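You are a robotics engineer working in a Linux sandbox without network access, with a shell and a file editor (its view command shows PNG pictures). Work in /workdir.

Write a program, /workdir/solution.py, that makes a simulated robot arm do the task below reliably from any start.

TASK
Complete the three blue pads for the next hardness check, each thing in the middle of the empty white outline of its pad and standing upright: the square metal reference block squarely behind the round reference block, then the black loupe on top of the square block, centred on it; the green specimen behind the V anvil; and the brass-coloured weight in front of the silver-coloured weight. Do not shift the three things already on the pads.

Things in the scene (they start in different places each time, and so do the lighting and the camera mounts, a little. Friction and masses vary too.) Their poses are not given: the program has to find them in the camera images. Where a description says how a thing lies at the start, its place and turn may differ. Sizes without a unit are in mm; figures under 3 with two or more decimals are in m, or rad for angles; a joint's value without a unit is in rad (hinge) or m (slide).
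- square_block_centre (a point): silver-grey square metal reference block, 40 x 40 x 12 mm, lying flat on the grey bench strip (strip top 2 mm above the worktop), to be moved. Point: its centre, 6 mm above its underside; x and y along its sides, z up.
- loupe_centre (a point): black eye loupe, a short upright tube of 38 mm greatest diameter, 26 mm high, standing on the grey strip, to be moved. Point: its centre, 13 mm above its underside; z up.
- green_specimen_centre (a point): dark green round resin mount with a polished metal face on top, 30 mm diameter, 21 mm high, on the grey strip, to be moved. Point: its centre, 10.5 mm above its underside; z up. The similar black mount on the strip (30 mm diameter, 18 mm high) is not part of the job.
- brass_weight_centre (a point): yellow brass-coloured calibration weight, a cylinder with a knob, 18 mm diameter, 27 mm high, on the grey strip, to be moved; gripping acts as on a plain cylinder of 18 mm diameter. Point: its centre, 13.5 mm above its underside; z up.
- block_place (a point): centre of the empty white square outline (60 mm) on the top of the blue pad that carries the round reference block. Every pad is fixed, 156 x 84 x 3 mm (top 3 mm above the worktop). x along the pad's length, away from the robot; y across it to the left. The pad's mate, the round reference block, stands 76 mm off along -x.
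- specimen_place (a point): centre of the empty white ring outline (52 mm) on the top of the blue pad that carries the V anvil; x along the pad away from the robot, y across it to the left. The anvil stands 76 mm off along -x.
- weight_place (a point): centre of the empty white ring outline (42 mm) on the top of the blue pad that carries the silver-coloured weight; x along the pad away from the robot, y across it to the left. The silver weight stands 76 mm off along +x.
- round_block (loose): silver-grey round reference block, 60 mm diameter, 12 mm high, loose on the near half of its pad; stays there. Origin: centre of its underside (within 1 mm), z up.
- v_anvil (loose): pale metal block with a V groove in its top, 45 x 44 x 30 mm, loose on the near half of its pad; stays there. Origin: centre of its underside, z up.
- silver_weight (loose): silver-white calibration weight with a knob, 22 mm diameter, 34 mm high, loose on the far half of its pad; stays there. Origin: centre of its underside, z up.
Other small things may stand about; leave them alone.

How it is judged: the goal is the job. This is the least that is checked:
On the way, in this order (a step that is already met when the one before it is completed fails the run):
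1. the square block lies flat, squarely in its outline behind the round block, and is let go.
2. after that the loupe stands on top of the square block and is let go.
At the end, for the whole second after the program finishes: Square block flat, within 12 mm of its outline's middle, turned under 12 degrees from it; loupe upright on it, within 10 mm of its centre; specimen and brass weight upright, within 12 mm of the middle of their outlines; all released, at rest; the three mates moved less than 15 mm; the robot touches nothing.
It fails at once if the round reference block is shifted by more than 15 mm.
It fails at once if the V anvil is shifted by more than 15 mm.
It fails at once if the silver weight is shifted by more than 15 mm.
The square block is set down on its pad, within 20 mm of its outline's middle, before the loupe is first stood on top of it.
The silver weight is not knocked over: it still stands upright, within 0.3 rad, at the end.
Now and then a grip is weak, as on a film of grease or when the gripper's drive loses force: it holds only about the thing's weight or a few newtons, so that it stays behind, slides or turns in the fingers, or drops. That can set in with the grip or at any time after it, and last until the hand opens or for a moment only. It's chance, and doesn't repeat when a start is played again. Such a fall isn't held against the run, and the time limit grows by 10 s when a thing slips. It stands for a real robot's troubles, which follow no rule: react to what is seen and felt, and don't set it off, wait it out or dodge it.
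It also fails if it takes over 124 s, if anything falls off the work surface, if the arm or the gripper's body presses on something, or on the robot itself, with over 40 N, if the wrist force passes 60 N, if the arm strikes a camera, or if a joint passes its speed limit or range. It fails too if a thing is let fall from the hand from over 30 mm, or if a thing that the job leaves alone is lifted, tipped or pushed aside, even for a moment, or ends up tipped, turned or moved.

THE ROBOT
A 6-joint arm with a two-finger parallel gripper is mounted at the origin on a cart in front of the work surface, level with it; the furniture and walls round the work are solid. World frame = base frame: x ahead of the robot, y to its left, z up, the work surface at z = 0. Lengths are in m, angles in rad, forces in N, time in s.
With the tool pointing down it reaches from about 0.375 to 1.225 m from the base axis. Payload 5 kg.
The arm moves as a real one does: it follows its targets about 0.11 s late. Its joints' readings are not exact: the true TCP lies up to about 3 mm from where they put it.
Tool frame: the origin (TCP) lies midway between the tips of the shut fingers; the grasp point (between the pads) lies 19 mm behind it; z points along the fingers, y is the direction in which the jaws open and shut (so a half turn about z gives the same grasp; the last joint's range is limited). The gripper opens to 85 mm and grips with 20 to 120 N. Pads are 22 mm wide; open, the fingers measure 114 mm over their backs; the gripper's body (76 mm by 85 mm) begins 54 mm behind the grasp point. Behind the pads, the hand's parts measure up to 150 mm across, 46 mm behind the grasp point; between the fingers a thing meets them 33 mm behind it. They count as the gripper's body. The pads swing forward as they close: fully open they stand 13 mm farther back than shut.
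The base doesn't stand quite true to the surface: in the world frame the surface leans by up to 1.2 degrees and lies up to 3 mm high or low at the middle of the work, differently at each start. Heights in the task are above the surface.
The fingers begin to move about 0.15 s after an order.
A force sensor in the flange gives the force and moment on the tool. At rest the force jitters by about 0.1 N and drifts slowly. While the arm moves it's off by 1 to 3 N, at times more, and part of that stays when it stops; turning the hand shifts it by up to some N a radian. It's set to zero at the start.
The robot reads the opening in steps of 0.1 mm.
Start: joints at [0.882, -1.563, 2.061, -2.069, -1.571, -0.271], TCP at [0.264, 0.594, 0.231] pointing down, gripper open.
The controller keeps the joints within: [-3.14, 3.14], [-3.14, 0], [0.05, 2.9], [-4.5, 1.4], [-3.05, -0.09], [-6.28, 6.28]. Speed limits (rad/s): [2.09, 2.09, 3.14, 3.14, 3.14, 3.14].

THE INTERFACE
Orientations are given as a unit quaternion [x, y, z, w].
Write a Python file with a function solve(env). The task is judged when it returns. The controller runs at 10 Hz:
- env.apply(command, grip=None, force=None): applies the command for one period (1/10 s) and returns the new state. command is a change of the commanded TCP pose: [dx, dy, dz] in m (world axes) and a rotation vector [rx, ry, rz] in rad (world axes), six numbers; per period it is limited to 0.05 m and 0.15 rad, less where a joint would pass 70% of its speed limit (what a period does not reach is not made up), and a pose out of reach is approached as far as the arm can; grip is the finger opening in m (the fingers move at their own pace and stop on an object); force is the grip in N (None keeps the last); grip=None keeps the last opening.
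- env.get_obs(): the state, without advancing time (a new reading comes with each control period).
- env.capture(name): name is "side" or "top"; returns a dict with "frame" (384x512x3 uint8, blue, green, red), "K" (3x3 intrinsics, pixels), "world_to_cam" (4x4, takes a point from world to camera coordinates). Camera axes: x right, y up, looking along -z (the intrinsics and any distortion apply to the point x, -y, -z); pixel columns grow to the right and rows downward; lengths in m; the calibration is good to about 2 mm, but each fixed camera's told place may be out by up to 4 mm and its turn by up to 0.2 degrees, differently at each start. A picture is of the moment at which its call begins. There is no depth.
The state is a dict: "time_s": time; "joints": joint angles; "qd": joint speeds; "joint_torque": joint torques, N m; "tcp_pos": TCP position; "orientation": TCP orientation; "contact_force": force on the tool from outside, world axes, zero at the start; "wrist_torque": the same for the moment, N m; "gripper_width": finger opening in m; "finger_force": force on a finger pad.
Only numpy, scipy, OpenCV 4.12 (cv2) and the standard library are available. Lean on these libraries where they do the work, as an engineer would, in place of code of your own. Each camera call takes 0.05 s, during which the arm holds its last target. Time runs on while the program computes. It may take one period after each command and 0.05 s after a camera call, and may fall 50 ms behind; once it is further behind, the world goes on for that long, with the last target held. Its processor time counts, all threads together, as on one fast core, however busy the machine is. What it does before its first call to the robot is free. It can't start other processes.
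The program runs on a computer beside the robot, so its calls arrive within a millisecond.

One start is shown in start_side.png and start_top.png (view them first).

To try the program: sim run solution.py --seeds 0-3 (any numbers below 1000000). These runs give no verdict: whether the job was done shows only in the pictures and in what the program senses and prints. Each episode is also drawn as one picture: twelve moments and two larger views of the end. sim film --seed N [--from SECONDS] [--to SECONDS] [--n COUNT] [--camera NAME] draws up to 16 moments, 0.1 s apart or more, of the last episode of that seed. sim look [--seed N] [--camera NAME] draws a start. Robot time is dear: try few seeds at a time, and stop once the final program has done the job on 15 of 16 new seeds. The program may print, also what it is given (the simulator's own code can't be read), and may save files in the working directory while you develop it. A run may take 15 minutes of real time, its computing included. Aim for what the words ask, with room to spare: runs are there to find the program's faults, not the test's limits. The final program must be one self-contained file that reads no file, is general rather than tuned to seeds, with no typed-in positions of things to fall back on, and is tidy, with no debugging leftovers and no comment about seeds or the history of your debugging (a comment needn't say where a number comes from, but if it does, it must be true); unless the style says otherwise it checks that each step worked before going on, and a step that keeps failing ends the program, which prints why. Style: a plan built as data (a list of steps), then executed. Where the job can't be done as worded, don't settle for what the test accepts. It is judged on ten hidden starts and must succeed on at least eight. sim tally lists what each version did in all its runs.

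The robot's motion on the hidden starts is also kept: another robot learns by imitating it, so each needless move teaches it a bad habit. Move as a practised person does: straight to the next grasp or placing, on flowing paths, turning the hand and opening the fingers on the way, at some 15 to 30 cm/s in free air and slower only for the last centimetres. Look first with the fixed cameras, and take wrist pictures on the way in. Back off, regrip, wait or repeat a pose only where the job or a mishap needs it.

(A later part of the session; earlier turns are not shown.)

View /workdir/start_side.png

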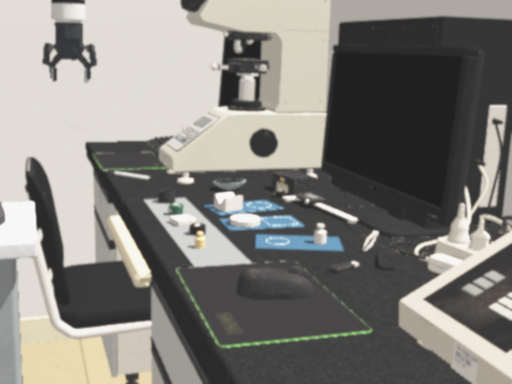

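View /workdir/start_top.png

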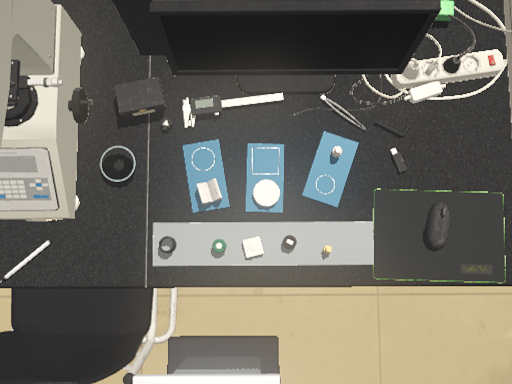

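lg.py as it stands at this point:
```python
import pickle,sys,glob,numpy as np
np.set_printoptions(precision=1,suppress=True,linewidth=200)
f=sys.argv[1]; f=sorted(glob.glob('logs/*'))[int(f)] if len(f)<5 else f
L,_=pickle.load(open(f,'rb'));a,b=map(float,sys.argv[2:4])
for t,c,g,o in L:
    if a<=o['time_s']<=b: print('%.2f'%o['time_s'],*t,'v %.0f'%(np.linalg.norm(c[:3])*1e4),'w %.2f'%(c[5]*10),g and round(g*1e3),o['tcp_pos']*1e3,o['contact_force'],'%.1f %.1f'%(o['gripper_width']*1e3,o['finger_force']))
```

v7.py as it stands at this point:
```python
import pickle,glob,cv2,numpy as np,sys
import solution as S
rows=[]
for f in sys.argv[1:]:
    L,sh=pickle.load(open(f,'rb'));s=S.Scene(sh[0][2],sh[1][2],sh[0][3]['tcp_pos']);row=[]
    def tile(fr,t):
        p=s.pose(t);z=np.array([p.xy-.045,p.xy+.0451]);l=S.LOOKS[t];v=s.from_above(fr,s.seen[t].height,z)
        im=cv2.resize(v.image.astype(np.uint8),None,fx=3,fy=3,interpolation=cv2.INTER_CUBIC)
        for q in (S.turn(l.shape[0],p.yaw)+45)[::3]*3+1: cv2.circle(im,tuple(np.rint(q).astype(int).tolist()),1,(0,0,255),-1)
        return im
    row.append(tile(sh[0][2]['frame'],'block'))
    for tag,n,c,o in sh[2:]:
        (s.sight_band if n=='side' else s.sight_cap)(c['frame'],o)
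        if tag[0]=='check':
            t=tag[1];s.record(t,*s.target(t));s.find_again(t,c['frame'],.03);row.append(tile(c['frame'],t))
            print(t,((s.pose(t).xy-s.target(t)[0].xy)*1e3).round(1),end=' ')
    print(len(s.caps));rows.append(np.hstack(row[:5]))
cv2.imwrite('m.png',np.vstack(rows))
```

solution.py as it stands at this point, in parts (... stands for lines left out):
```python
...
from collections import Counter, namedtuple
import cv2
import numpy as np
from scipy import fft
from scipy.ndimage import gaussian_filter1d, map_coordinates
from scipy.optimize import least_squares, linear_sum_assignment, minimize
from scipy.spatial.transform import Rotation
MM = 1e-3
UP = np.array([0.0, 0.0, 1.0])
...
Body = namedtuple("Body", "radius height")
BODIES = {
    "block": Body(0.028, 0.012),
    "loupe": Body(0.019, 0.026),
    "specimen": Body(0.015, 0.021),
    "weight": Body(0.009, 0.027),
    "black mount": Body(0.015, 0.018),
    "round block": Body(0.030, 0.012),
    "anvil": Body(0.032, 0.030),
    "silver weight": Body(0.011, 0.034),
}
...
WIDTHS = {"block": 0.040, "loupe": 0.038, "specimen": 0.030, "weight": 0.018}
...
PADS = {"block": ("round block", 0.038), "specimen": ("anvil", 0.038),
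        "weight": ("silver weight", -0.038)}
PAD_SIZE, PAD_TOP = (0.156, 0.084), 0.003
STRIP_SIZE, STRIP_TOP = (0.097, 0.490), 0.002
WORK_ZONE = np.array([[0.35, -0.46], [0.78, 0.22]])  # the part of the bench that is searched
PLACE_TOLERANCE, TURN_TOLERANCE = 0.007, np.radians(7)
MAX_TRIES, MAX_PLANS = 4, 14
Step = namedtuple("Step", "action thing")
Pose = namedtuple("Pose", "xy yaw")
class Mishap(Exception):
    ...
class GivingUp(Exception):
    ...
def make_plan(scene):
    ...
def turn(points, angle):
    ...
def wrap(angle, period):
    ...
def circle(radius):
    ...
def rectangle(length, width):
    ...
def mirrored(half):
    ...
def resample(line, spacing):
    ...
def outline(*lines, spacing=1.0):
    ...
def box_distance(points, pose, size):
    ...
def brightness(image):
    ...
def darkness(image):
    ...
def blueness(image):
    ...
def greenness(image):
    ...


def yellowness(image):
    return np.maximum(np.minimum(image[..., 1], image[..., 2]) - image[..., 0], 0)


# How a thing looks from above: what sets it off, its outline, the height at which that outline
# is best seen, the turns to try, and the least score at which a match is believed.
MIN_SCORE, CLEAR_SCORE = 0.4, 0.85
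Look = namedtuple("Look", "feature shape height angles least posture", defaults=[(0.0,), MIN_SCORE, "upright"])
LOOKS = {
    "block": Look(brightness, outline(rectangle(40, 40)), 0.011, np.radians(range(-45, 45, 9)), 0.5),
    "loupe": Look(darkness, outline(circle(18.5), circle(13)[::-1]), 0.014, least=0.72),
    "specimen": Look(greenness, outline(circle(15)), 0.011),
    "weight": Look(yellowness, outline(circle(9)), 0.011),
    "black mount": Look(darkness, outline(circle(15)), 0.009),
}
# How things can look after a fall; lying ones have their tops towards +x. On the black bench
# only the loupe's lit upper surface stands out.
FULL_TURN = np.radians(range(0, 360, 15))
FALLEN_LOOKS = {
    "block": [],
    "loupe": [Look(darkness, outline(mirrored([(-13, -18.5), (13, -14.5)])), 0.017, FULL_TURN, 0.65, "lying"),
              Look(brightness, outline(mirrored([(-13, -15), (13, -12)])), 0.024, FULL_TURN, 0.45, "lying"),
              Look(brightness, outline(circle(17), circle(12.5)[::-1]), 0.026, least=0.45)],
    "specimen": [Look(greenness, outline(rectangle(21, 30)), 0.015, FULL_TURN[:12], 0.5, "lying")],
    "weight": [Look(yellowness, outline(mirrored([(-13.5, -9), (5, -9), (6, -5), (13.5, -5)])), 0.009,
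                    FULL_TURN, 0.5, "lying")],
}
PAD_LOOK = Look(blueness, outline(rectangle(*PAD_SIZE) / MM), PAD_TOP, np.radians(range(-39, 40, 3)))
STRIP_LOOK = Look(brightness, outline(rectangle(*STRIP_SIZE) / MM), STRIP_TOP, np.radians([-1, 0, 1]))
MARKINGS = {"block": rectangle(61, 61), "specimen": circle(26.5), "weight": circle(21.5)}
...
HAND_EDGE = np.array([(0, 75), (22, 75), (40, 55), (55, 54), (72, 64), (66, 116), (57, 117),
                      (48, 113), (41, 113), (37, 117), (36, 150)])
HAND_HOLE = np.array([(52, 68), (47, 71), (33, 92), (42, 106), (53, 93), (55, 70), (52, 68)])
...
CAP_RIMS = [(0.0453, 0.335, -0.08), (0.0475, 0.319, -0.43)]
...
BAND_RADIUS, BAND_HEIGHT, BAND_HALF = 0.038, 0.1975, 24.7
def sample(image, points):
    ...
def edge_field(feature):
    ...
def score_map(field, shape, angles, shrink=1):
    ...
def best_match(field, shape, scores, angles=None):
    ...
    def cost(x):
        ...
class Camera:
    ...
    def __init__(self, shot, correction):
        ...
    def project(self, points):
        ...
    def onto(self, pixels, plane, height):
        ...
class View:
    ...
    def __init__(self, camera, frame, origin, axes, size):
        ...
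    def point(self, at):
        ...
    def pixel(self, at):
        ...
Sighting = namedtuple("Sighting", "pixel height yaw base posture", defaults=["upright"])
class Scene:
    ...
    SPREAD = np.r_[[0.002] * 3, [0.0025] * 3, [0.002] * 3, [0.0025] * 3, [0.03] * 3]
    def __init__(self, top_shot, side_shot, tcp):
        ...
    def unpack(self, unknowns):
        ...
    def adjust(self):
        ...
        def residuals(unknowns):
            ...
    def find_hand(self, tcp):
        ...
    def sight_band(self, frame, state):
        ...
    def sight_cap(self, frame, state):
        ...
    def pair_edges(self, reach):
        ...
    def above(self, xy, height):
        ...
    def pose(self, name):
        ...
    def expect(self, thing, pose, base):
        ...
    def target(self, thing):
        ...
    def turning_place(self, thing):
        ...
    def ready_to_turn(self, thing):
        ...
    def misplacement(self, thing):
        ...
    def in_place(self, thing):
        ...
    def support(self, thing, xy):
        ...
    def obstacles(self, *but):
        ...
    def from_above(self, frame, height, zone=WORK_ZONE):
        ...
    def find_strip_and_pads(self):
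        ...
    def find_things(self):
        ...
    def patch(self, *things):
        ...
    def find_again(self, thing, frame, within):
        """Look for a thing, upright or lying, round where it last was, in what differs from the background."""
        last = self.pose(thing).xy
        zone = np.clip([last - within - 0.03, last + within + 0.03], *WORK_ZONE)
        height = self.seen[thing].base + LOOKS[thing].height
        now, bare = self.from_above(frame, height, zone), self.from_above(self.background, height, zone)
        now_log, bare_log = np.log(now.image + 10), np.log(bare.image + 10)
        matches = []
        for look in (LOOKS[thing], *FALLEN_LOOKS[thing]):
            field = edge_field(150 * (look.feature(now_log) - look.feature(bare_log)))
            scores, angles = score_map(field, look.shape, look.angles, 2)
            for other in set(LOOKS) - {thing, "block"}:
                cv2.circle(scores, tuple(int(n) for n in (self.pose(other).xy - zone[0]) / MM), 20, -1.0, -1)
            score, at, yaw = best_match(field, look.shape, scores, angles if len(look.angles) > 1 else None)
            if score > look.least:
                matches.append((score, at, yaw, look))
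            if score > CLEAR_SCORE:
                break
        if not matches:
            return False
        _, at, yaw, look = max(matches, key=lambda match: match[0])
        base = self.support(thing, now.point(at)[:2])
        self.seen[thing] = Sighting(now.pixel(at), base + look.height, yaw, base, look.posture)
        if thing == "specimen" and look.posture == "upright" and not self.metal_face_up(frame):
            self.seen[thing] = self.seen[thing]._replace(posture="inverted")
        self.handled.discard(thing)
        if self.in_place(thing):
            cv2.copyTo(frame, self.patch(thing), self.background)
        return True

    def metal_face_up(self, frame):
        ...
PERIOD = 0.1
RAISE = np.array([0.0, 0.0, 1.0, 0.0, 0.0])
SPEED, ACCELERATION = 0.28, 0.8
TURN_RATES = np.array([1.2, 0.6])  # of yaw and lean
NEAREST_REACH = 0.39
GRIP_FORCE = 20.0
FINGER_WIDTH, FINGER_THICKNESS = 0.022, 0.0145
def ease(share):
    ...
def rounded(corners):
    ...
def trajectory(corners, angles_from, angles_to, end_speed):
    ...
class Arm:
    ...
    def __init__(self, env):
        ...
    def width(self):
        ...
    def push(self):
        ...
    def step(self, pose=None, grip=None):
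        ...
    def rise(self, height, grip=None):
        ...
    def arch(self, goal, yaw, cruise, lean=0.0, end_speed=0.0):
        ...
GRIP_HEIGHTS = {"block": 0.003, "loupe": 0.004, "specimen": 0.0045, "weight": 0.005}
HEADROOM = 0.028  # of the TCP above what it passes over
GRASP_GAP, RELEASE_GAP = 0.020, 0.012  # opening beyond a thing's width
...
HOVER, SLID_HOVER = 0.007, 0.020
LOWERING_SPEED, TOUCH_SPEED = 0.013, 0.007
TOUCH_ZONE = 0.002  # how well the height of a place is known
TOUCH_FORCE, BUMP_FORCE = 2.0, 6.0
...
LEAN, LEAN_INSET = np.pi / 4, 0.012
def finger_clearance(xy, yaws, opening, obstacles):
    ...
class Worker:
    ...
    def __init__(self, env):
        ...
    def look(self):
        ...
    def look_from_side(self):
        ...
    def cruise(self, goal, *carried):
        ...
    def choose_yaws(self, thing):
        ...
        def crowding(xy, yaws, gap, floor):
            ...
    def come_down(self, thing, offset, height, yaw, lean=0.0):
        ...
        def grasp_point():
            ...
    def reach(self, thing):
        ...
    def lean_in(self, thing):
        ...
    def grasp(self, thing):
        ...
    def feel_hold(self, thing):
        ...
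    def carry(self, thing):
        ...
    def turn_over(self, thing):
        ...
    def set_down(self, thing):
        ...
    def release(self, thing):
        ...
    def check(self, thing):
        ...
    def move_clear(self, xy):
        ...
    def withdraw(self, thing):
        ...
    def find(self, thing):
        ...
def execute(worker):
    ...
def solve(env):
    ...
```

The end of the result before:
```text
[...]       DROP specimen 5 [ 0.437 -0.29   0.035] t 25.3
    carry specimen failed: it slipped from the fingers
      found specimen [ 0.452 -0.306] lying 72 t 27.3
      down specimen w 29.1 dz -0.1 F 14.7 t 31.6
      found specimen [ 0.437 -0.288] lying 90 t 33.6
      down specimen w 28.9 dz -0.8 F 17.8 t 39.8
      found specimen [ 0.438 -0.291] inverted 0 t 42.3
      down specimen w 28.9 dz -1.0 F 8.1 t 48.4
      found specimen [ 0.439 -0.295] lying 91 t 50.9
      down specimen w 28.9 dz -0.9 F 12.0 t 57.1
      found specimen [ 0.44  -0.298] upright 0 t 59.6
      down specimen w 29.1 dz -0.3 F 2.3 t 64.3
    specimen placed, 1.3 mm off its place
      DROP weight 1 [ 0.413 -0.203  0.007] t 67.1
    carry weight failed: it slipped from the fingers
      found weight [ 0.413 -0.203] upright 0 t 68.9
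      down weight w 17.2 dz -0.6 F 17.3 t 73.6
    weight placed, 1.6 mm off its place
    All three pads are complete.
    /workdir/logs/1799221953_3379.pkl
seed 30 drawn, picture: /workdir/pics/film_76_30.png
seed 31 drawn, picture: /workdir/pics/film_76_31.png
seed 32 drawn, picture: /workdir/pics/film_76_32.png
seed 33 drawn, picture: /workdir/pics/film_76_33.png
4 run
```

```bash
cd /workdir; python3 v9.py x logs/1799221771_3373.pkl logs/1799221769_3376.pkl logs/1799221953_3379.pkl; python3 lg.py logs/1799222023_3378.pkl 18 19.3;python3 lg.py logs/1799222023_3378.pkl 52.6 53.8; python3 lg.py logs/1799221771_3373.pkl 33 34.6;  python3 lg.py logs/1799221769_3376.pkl 48.8 49.9
```

View /workdir/m.png

View /workdir/pics/film_76_33.png

```text
1799221771_3373.pkl bl[0.77]up bl[0.82]up lo[0.36, 0.53, 0.58, 0.25]ly lo[0.63, 0.65, 0.25, 0.18]NO lo[0.62, 0.66, 0.24, 0.19]ly lo[0.63, 0.65, 0.25, 0.19]NO lo[0.59, 0.79, 0.25, 0.19]ly lo[0.64, 0.7, 0.26, 0.21]ly lo[0.59, 0.8, 0.24, 0.21]ly lo[0.65, 0.69, 0.25, 0.19]ly
1799221769_3376.pkl bl[0.73]up bl[0.7]up lo[0.32, 0.34, 0.67, 0.3]ly lo[0.59, 0.82, 0.37, 0.18]ly lo[0.93]up lo[0.94]up sp[0.75, 0.41]up sp[0.75, 0.42]up we[0.78, 0.35]up
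1799221953_3379.pkl bl[0.81]up bl[0.79]up lo[0.37, 0.54, 0.32, 0.71]up lo[0.94]up sp[0.46, 0.64]ly sp[0.48, 0.62]ly sp[0.77, 0.45]in sp[0.54, 0.67]ly sp[0.75, 0.4]up sp[0.75, 0.42]up we[0.79, 0.39]up we[0.8, 0.37]up
18.05 reach loupe v 26 w 0.00 None [459.1  64.2   8.6] [ 0.3 -2.1  0.5] 58.0 0.0
18.15 reach loupe v 10 w 0.00 None [459.1  64.2   6.1] [ 0.6 -1.9  0.3] 58.0 0.0
18.25 grasp loupe v 0 w 0.00 0.0 [459.2  64.2   5. ] [ 0.  -1.8  0.3] 58.0 0.0
18.35 grasp loupe v 0 w 0.00 0.0 [459.2  64.2   4.7] [-0.  -1.6 -0. ] 52.1 0.0
18.45 grasp loupe v 0 w 0.00 0.0 [459.2  64.2   4.7] [-0.7 -2.8  1.7] 37.4 2.3
18.55 grasp loupe v 0 w 0.00 0.0 [459.4  64.1   4.8] [-1.2 -1.3  4.4] 36.4 19.9
18.65 carry loupe v 39 w 0.00 None [459.2  64.2   5.6] [ 0.  -1.8 -0.6] 36.3 20.1
18.75 carry loupe v 117 w 0.00 None [459.   64.2  10.3] [ 0.2 -1.2 -1.2] 37.2 3.1
18.85 carry loupe v 191 w 0.00 None [459.2  63.7  21.9] [ 0.1 -2.3 -1.7] 32.3 0.0
18.95 carry loupe v 178 w 0.00 None [460.7  60.9  38.7] [-0.  -1.3 -0.3] 18.6 0.0
19.05 find loupe v 35 w 0.00 None [463.2  56.4  52.7] [ 1.1 -3.8  0.5] 2.5 0.0
19.15 find loupe v 71 w 0.00 None [463.1  56.3  59. ] [ 0.4 -3.8 -0.4] 0.0 0.0
19.25 find loupe v 138 w 0.00 None [461.1  61.5  63.8] [ 0.7 -4.  -0.4] 0.0 0.0
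52.60 reach weight v 101 w 0.00 None [ 443.9 -271.    28.2] [-2.8 -2.5  0.2] 38.0 0.0
52.70 reach weight v 63 w 0.00 None [ 442.9 -271.5   18.3] [-2.8 -2.7  0.5] 38.0 0.0
52.80 reach weight v 39 w 0.00 None [ 442.8 -271.5   11.8] [-2.6 -2.3 -0.1] 38.0 0.0
52.90 reach weight v 24 w 0.00 None [ 442.8 -271.6    7.7] [-2.3 -3.2 -0.3] 38.0 0.0
53.00 reach weight v 10 w 0.00 None [ 442.8 -271.6    5.3] [-2.9 -3.  -0.3] 38.0 0.0
53.15 grasp weight v 0 w 0.00 0.0 [ 442.8 -271.6    4.1] [-2.8 -3.1 -0.2] 38.0 0.0
53.25 grasp weight v 0 w 0.00 0.0 [ 442.8 -271.6    4. ] [-3. -3. -0.] 32.1 0.0
53.35 grasp weight v 0 w 0.00 0.0 [ 442.8 -271.6    4. ] [-3.2 -2.   6.4] 17.3 12.3
53.45 grasp weight v 0 w 0.00 0.0 [ 442.9 -271.7    4.1] [-2.8 -2.7  1.9] 17.0 21.4
53.55 carry weight v 37 w 0.00 None [ 442.8 -271.6    4.8] [-2.8 -2.9 -0.5] 17.0 21.0
53.65 carry weight v 110 w 0.00 None [ 442.7 -271.3    9.2] [-3.  -3.3 -1.7] 17.7 3.9
53.75 carry weight v 174 w 0.00 None [ 443.2 -270.1   19.9] [-3.9 -2.8 -1.4] 17.7 1.7
33.09 lean_in loupe v 24 w 0.00 None [ 434.  -176.7   14.2] [ 2.4 -1.2 -0.1] 58.0 0.0
33.19 lean_in loupe v 10 w 0.00 None [ 434.  -176.7   11.8] [ 2.  -0.5  0. ] 58.0 0.0
33.29 grasp loupe v 0 w 0.00 0.0 [ 434.  -176.7   10.8] [ 2.1 -0.8 -0.2] 58.0 0.0
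33.39 grasp loupe v 0 w 0.00 0.0 [ 434.  -176.7   10.6] [ 2.3 -1.1 -0.4] 52.1 0.0
33.49 grasp loupe v 0 w 0.00 0.0 [ 434.  -176.7   10.6] [ 2.4 -0.9 -0.1] 37.2 0.0
33.59 grasp loupe v 0 w 0.00 0.0 [ 434.  -176.7   10.6] [ 2.1 -0.9  0.3] 22.2 0.0
33.69 grasp loupe v 0 w 0.00 0.0 [ 434.  -176.7   10.6] [ 2.2 -1.1  0.1] 7.2 0.1
33.79 grasp loupe v 0 w 0.00 0.0 [ 434.  -176.7   10.6] [ 2.2 -0.7  0. ] 0.0 0.0
33.89 grasp loupe v 0 w 0.00 0.0 [ 434.  -176.7   10.6] [ 2.1 -0.7  0.3] 0.0 0.0
33.99 find loupe v 38 w 0.00 None [ 434.  -176.7   11.4] [ 1.8 -1.   0. ] 0.0 0.0
34.09 find loupe v 112 w 0.00 None [ 434.  -176.7   16. ] [ 1.9 -0.6 -0.5] 0.0 0.0
34.19 find loupe v 160 w 0.00 None [ 434.  -176.4   26.6] [ 1.6 -0.7 -0.3] 0.0 0.0
34.29 find loupe v 142 w 0.00 None [ 433.7 -174.2   40.7] [ 1.9 -0.6 -0.8] 0.0 0.0
34.39 find loupe v 154 w -0.00 None [ 432.5 -167.5   53. ] [ 1.4 -1.4 -1.1] 0.0 0.0
34.49 find loupe v 140 w -0.00 None [ 430.3 -156.4   61.8] [ 1.2 -1.9 -0.6] 0.0 0.0
34.59 find loupe v 117 w 0.00 None [ 427.6 -144.1   66.7] [ 2.6 -1.2  0.7] 0.0 0.0
48.88 carry weight v 267 w 0.00 None [489.4 -84.8  43.3] [ 1.8 -0.  -0.3] 17.0 21.2
48.98 carry weight v 255 w 0.00 None [514.2 -93.2  43.3] [1.8 0.4 0. ] 17.0 21.2
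49.08 carry weight v 189 w 0.00 None [ 537.1 -100.9   41.5] [ 1.8 -0.   0.4] 17.0 21.2
49.18 carry weight v 121 w 0.00 22 [ 554.2 -106.7   37.2] [ 1.6 -0.4  0.4] 17.0 21.2
49.28 carry weight v 75 w 0.00 None [ 564.2 -110.    31.2] [2.2 0.3 0.9] 21.5 0.0
49.38 carry weight v 8 w 0.00 0.0 [ 568.2 -111.3   25.9] [ 1.5  0.1 -0.3] 21.9 0.0
49.48 carry weight v 11 w 0.00 None [ 569.2 -111.6   24.5] [-0.3  1.3  7.1] 16.4 20.7
49.58 release weight v 6 w 0.00 29 [ 569.5 -111.6   24.7] [ 1.1  0.6 -0.3] 16.2 19.7
49.68 release weight v 0 w 0.00 None [ 569.5 -111.6   24.5] [1.1 0.7 0.5] 22.2 0.0
49.78 release weight v 0 w 0.00 None [ 569.5 -111.7   24.5] [0.9 0.5 0.3] 29.0 0.0
49.88 withdraw weight v 35 w 0.00 None [ 569.4 -111.6   25.2] [ 0.6  0.5 -0.2] 29.0 0.0
```

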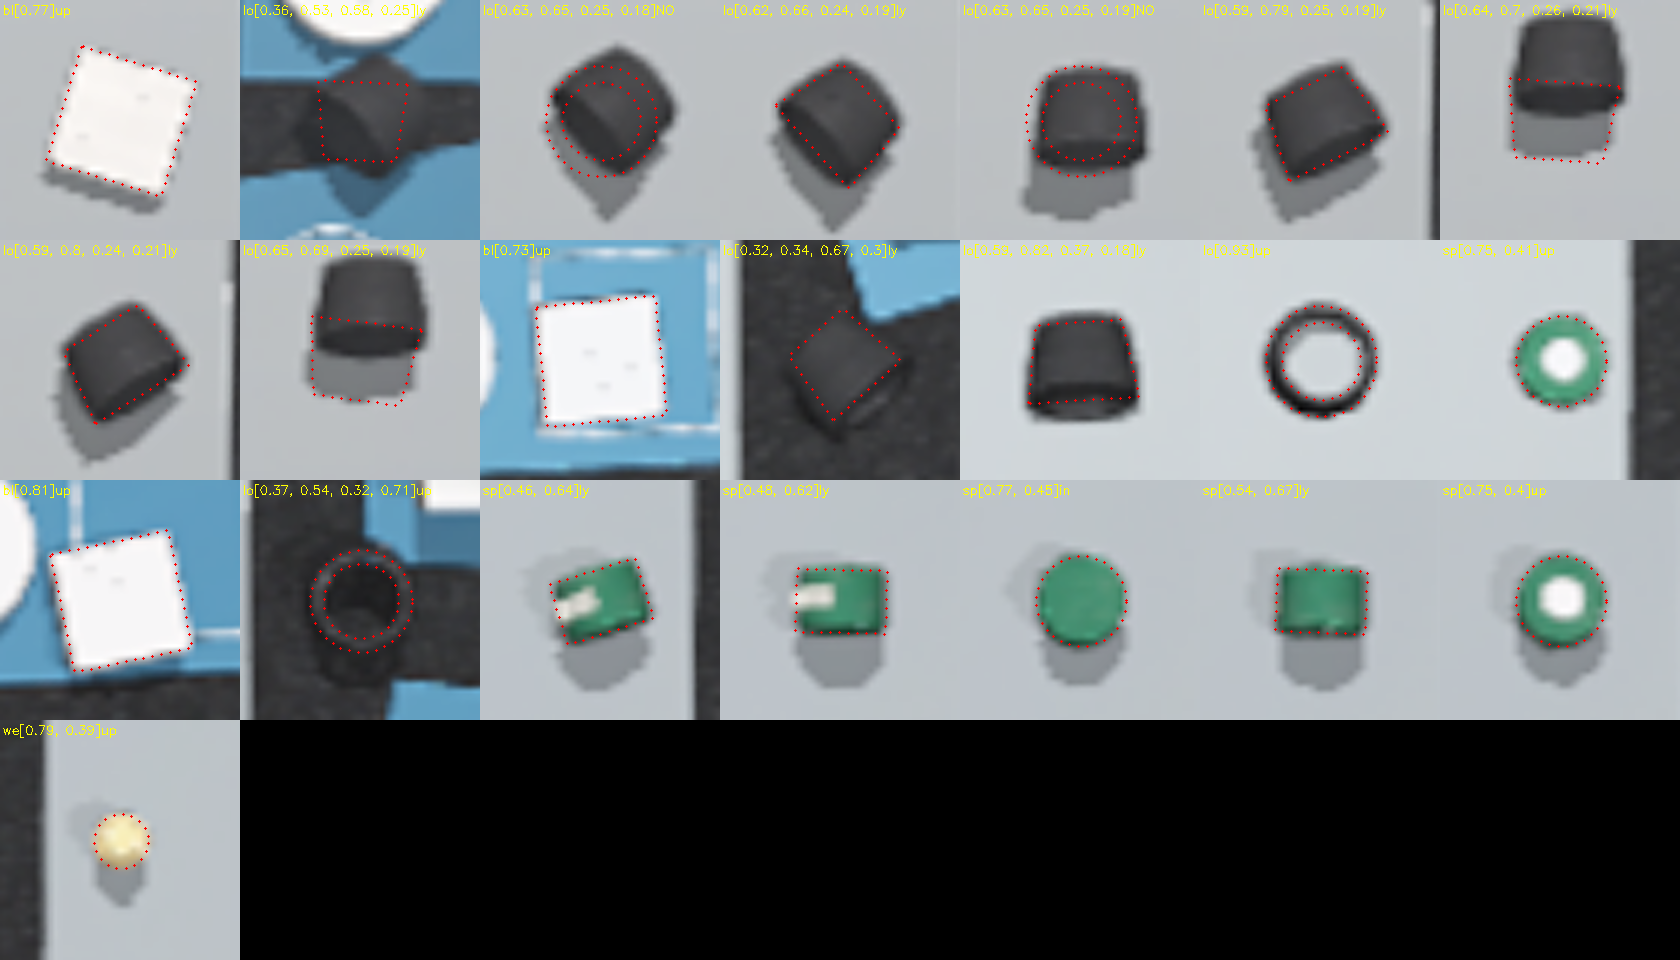

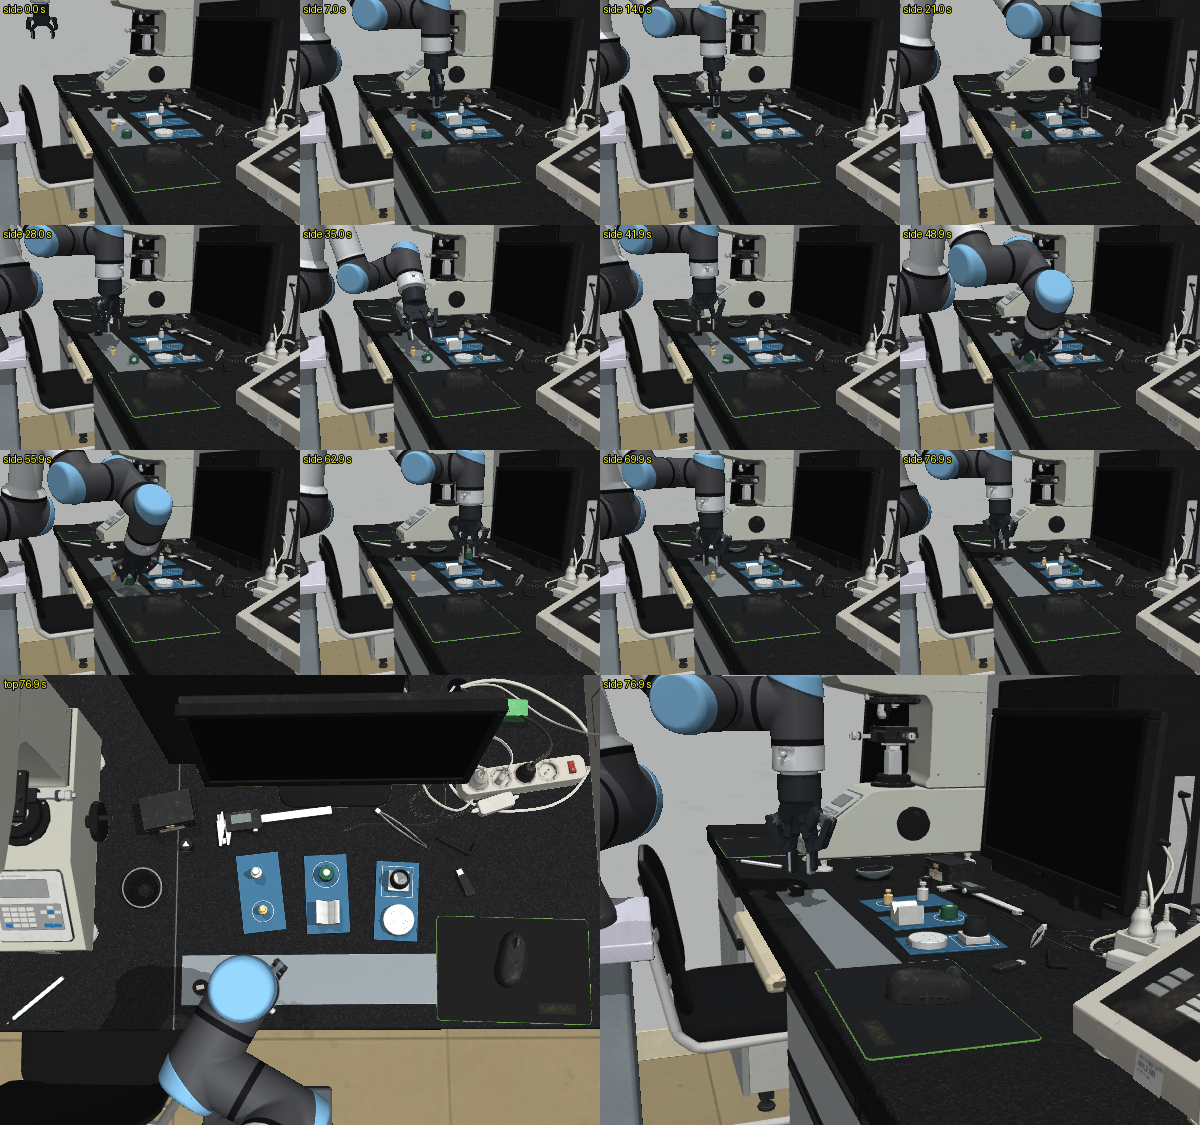

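```bash
cd /workdir; python3 - <<'E'
s=open('solution.py').read()
def rep(a,b):
    global s
    assert a in s,a
    s=s.replace(a,b)
rep('''# is best seen, the turns to try, and the least score at which a match is believed.
MIN_SCORE, CLEAR_SCORE = 0.4, 0.85
Look = namedtuple("Look", "feature shape height angles least posture", defaults=[(0.0,), MIN_SCORE, "upright"])
''','''# is best seen and the turns to try. For finding it again, also the least score that is believed,
# its posture, and the span of change against the background that counts (to leave out shadows).
MIN_SCORE, CLEAR_SCORE = 0.4, 0.85
Look = namedtuple("Look", "feature shape height angles least posture span",
                  defaults=[(0.0,), MIN_SCORE, "upright", (-np.inf, np.inf)])
''')
rep('''[(-13, -18.5), (13, -14.5)])), 0.017, FULL_TURN, 0.65, "lying"),''','''[(-14.5, -18), (14.5, -14)])), 0.017, FULL_TURN, 0.5, "lying",
                   span=(0.5, 0.85)),''')
rep('''            field = edge_field(150 * (look.feature(now_log) - look.feature(bare_log)))
''','''            field = edge_field(150 * np.clip(look.feature(now_log) - look.feature(bare_log), *look.span))
''')
open('solution.py','w').write(s)
E
python3 v9.py x logs/1799221771_3373.pkl logs/1799221769_3376.pkl logs/1799221127* logs/1799221023* logs/17992206*; cp m.png m9.png
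python3 v7.py logs/17992203* logs/17992204* logs/17992205* logs/17992206* | python3 -c "
import sys,re,numpy as np
a=np.array([[float(x) for m in re.findall(r'\[(.*?)\]',l) for x in m.split()] for l in sys.stdin]);print(a.mean(0).round(1),a.std(0).round(1))"
cat > v10.py <<'E'
import pickle,glob,cv2,numpy as np
import solution as S
d=pickle.load(open(sorted(glob.glob('cap/*.pkl'))[0],'rb'));c0=S.Camera(d['top'],np.zeros(6))
sift=cv2.SIFT_create();k0,e0=sift.detectAndCompute(d['top']['frame'],None);T=[]
sc=[];bm=S.best_match
def w(*a):
    r=bm(*a);sc.append(r[0]);return r
S.best_match=w;A=[]
for f in sorted(glob.glob('looks/*')):
    im=cv2.imread(f);k,e=sift.detectAndCompute(im,None);m=[a for a,b in cv2.BFMatcher().knnMatch(e0,e,k=2) if a.distance<.75*b.distance]
    X=c0.onto(np.array([k0[a.queryIdx].pt for a in m]),np.zeros(3),.005);u=np.array([k[a.trainIdx].pt for a in m])
    ok,r,t,_=cv2.solvePnPRansac(X,u,d['top']['K'],None,reprojectionError=1.5,flags=cv2.SOLVEPNP_SQPNP)
    W=np.eye(4);W[:3]=np.diag([1,-1,-1])@np.c_[cv2.Rodrigues(r)[0],t]
    s=S.Scene.__new__(S.Scene);s.top_shot=dict(frame=im,K=d['top']['K'],world_to_cam=W);s.top=S.Camera(s.top_shot,np.zeros(6));s.plane=np.zeros(3);s.seen={};sc.clear()
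    s.find_strip_and_pads();s.find_things();A.append(list(sc));im=im.copy()
    for n,col in zip(S.LOOKS,[(0,0,255),(255,0,255),(0,255,0),(255,0,0),(0,255,255)]):
        cv2.circle(im,tuple(np.rint(s.seen[n].pixel).astype(int).tolist()),2,col,-1)
        if n in S.PADS: cv2.circle(im,tuple(np.rint(s.top.project(s.above(s.target(n)[0].xy,.003))).astype(int).tolist()),3,col,-1)
    T.append(im[120:295,135:395])
print(np.min(A,0).round(2))
cv2.imwrite('m.png',np.vstack([np.hstack(T[i:i+6]) for i in range(0,60,6)]))
E
python3 v10.py
```

View /workdir/m9.png

View /workdir/m.png

```text
1799221771_3373.pkl bl[0.77]up bl[0.82]up lo[0.36, 0.18, 0.58, 0.25]ly lo[0.63, 0.67, 0.25, 0.18]ly lo[0.62, 0.66, 0.24, 0.19]ly lo[0.63, 0.73, 0.25, 0.19]ly lo[0.59, 0.74, 0.25, 0.19]ly lo[0.64, 0.72, 0.26, 0.21]ly lo[0.59, 0.74, 0.24, 0.21]ly lo[0.65, 0.73, 0.25, 0.19]ly
1799221769_3376.pkl bl[0.73]up bl[0.7]up lo[0.32, 0.06, 0.67, 0.3]ly lo[0.59, 0.62, 0.37, 0.18]ly lo[0.93]up lo[0.94]up sp[0.75, 0.41]up sp[0.75, 0.42]up we[0.78, 0.35]up
1799221127_3181.pkl bl[0.77]up bl[0.82]up lo[0.34, 0.29, 0.59, 0.22]ly lo[0.64, 0.61, 0.31, 0.22]ly sp[0.75, 0.45]up sp[0.7, 0.4]up we[0.64, 0.74]ly
1799221023_3187.pkl bl[0.8]up bl[0.79]up lo[0.4, 0.24, 0.37, 0.71]up lo[0.39, 0.14, 0.37, 0.71]up
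1799220626_2998.pkl bl[0.8]up lo[0.93]up sp[0.79, 0.45]up we[0.83, 0.43]up
1799220631_3022.pkl bl[0.83]up lo[0.91]up sp[0.76, 0.44]up we[0.82, 0.43]up
1799220649_3012.pkl bl[0.79]up lo[0.93]up sp[0.79, 0.43]up we[0.81, 0.38]up
1799220663_3030.pkl bl[0.8]up lo[0.93]up sp[0.7, 0.36]up we[0.8, 0.39]up
nan nan
Traceback (most recent call last):
  File "/workdir/v7.py", line 15, in <module>
    t=tag[1];s.record(t,*s.target(t));s.find_again(t,c['frame'],.03);row.append(tile(c['frame'],t))
             ^^^^^^^^
AttributeError: 'Scene' object has no attribute 'record'
<string>:3: RuntimeWarning: Mean of empty slice.
numpy/_core/_methods.py:144: RuntimeWarning: invalid value encountered in scalar divide
  ret = ret.dtype.type(ret / rcount)
numpy/_core/_methods.py:222: RuntimeWarning: Degrees of freedom <= 0 for slice
  ret = _var(a, axis=axis, dtype=dtype, out=out, ddof=ddof,
numpy/_core/_methods.py:180: RuntimeWarning: invalid value encountered in divide
  arrmean = um.true_divide(arrmean, div, out=arrmean,
numpy/_core/_methods.py:214: RuntimeWarning: invalid value encountered in scalar divide
  ret = ret.dtype.type(ret / rcount)
Traceback (most recent call last):
  File "/workdir/v10.py", line 15, in <module>
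    s.find_strip_and_pads();s.find_things();A.append(list(sc));im=im.copy()
                            ~~~~~~~~~~~~~^^
  File "/workdir/solution.py", line 511, in find_things
    raise GivingUp(f"the {name} is not to be seen on the strip")
solution.GivingUp: the weight is not to be seen on the strip
```

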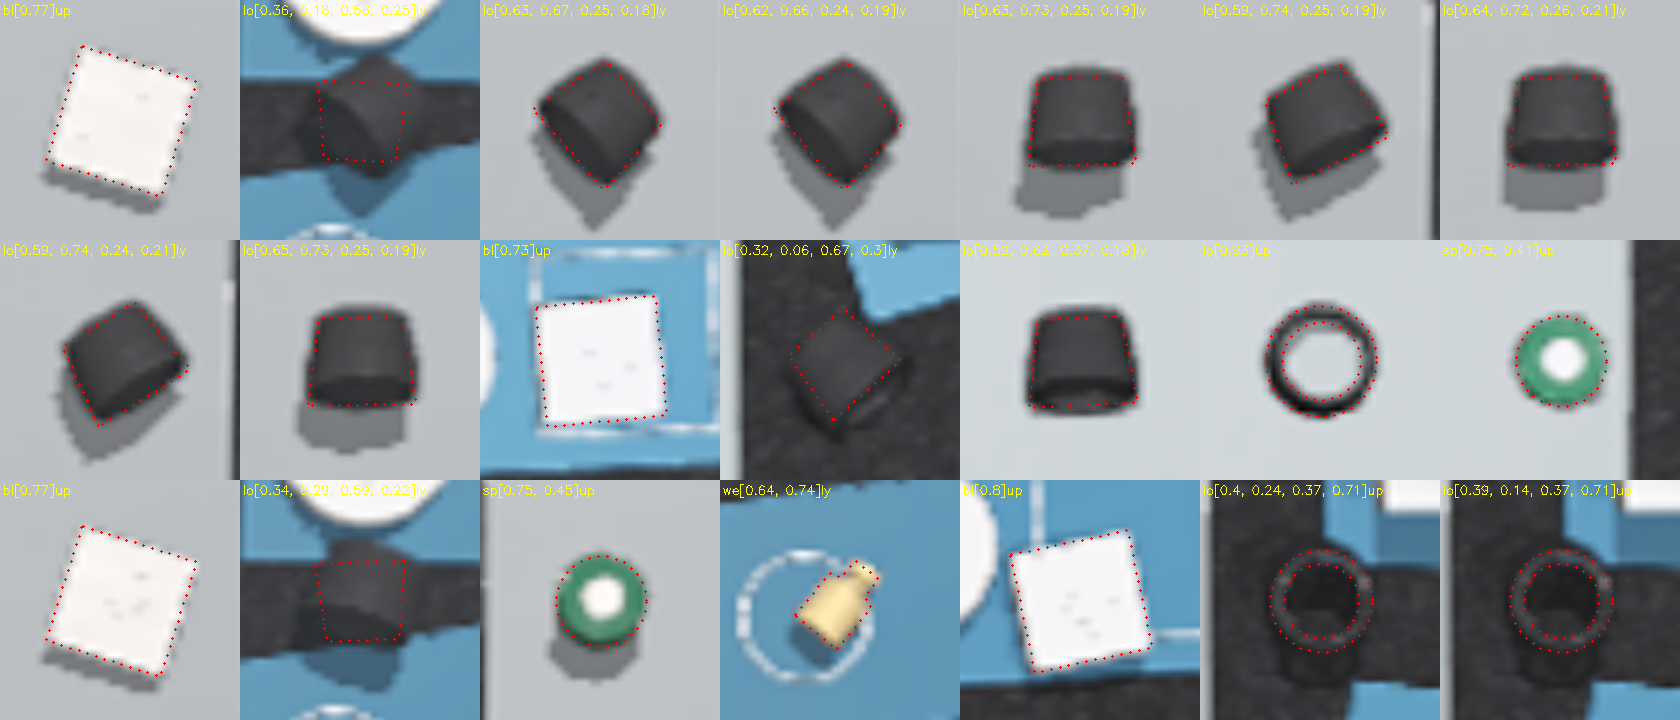

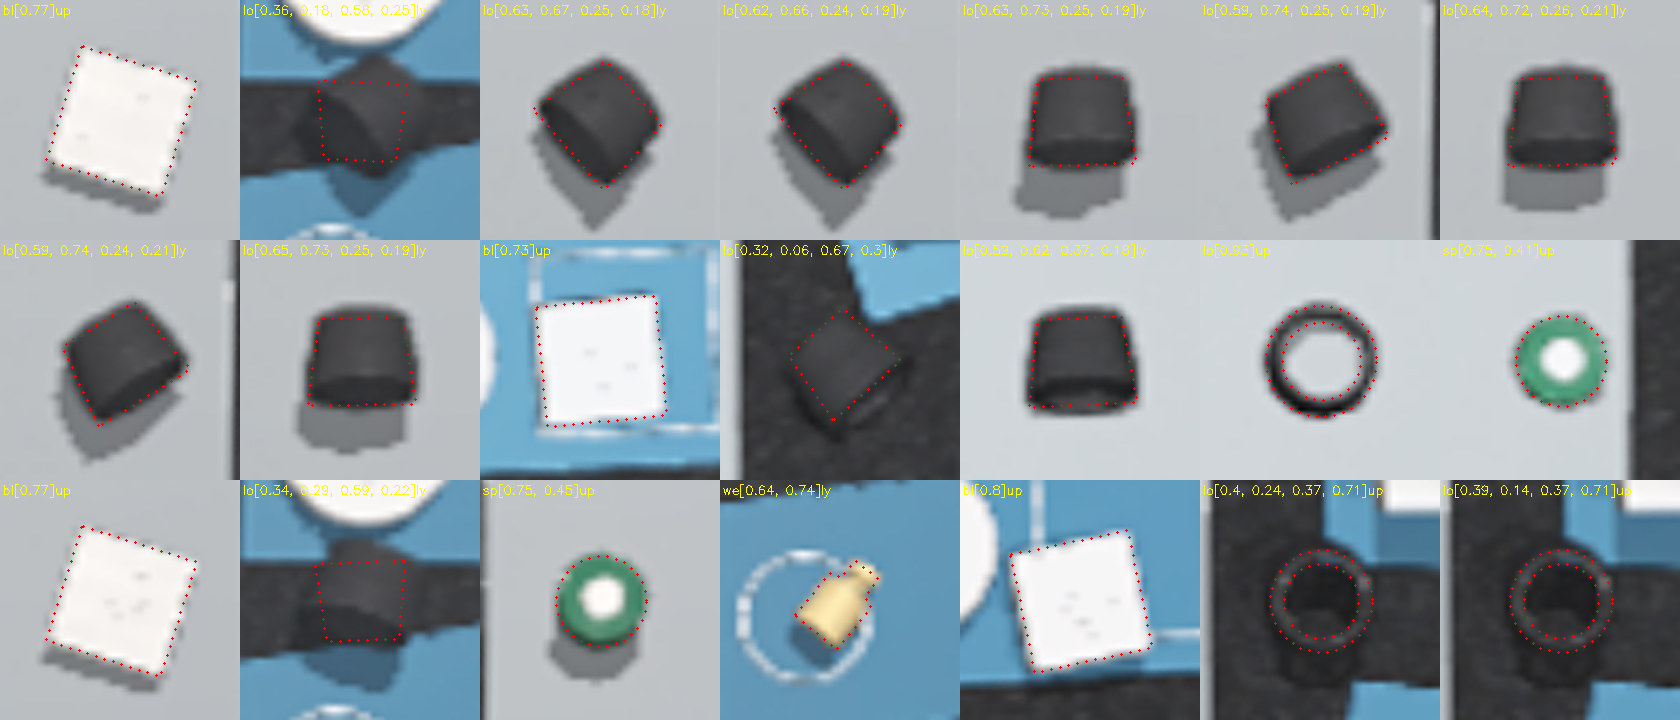

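```bash
cd /workdir; sed -i 's/s.record(/s.expect(/' v7.py; python3 v7.py logs/17992203* logs/17992204* logs/17992205* logs/17992206* | python3 -c "
import sys,re,numpy as np
a=np.array([[float(x) for m in re.findall(r'\[(.*?)\]',l) for x in m.split()] for l in sys.stdin]);print(a.mean(0).round(1),a.std(0).round(1))"
python3 - <<'E'
s=open('v10.py').read()
s=s.replace("    s.find_strip_and_pads();s.find_things();","""    try: s.find_strip_and_pads();s.find_things()
    except S.GivingUp as x: print(f,x,s.top.eye,len(m),np.round(sc,2),s.pose('strip') if s.seen else 0);T.append(im[120:295,135:395]//2);continue
    """)
open('v10.py','w').write(s)
E
python3 v10.py
```

View /workdir/m.png

```text
[-0.  -0.7 -1.  -0.6  0.1 -0.5 -0.2 -0.6] [1.1 1.2 1.  1.1 0.9 0.7 0.8 0.8]
looks/147.png the weight is not to be seen on the strip [ 0.88809044 -0.13636822  1.42399445] 191 [0.41 0.58 0.6  0.48 0.65 0.17] Pose(xy=array([ 0.40814962, -0.09502149]), yaw=np.float64(-0.0003649069136029234))
[0.42 0.69 0.6  0.56 0.65 0.78 0.77 0.77 0.7 ]
```

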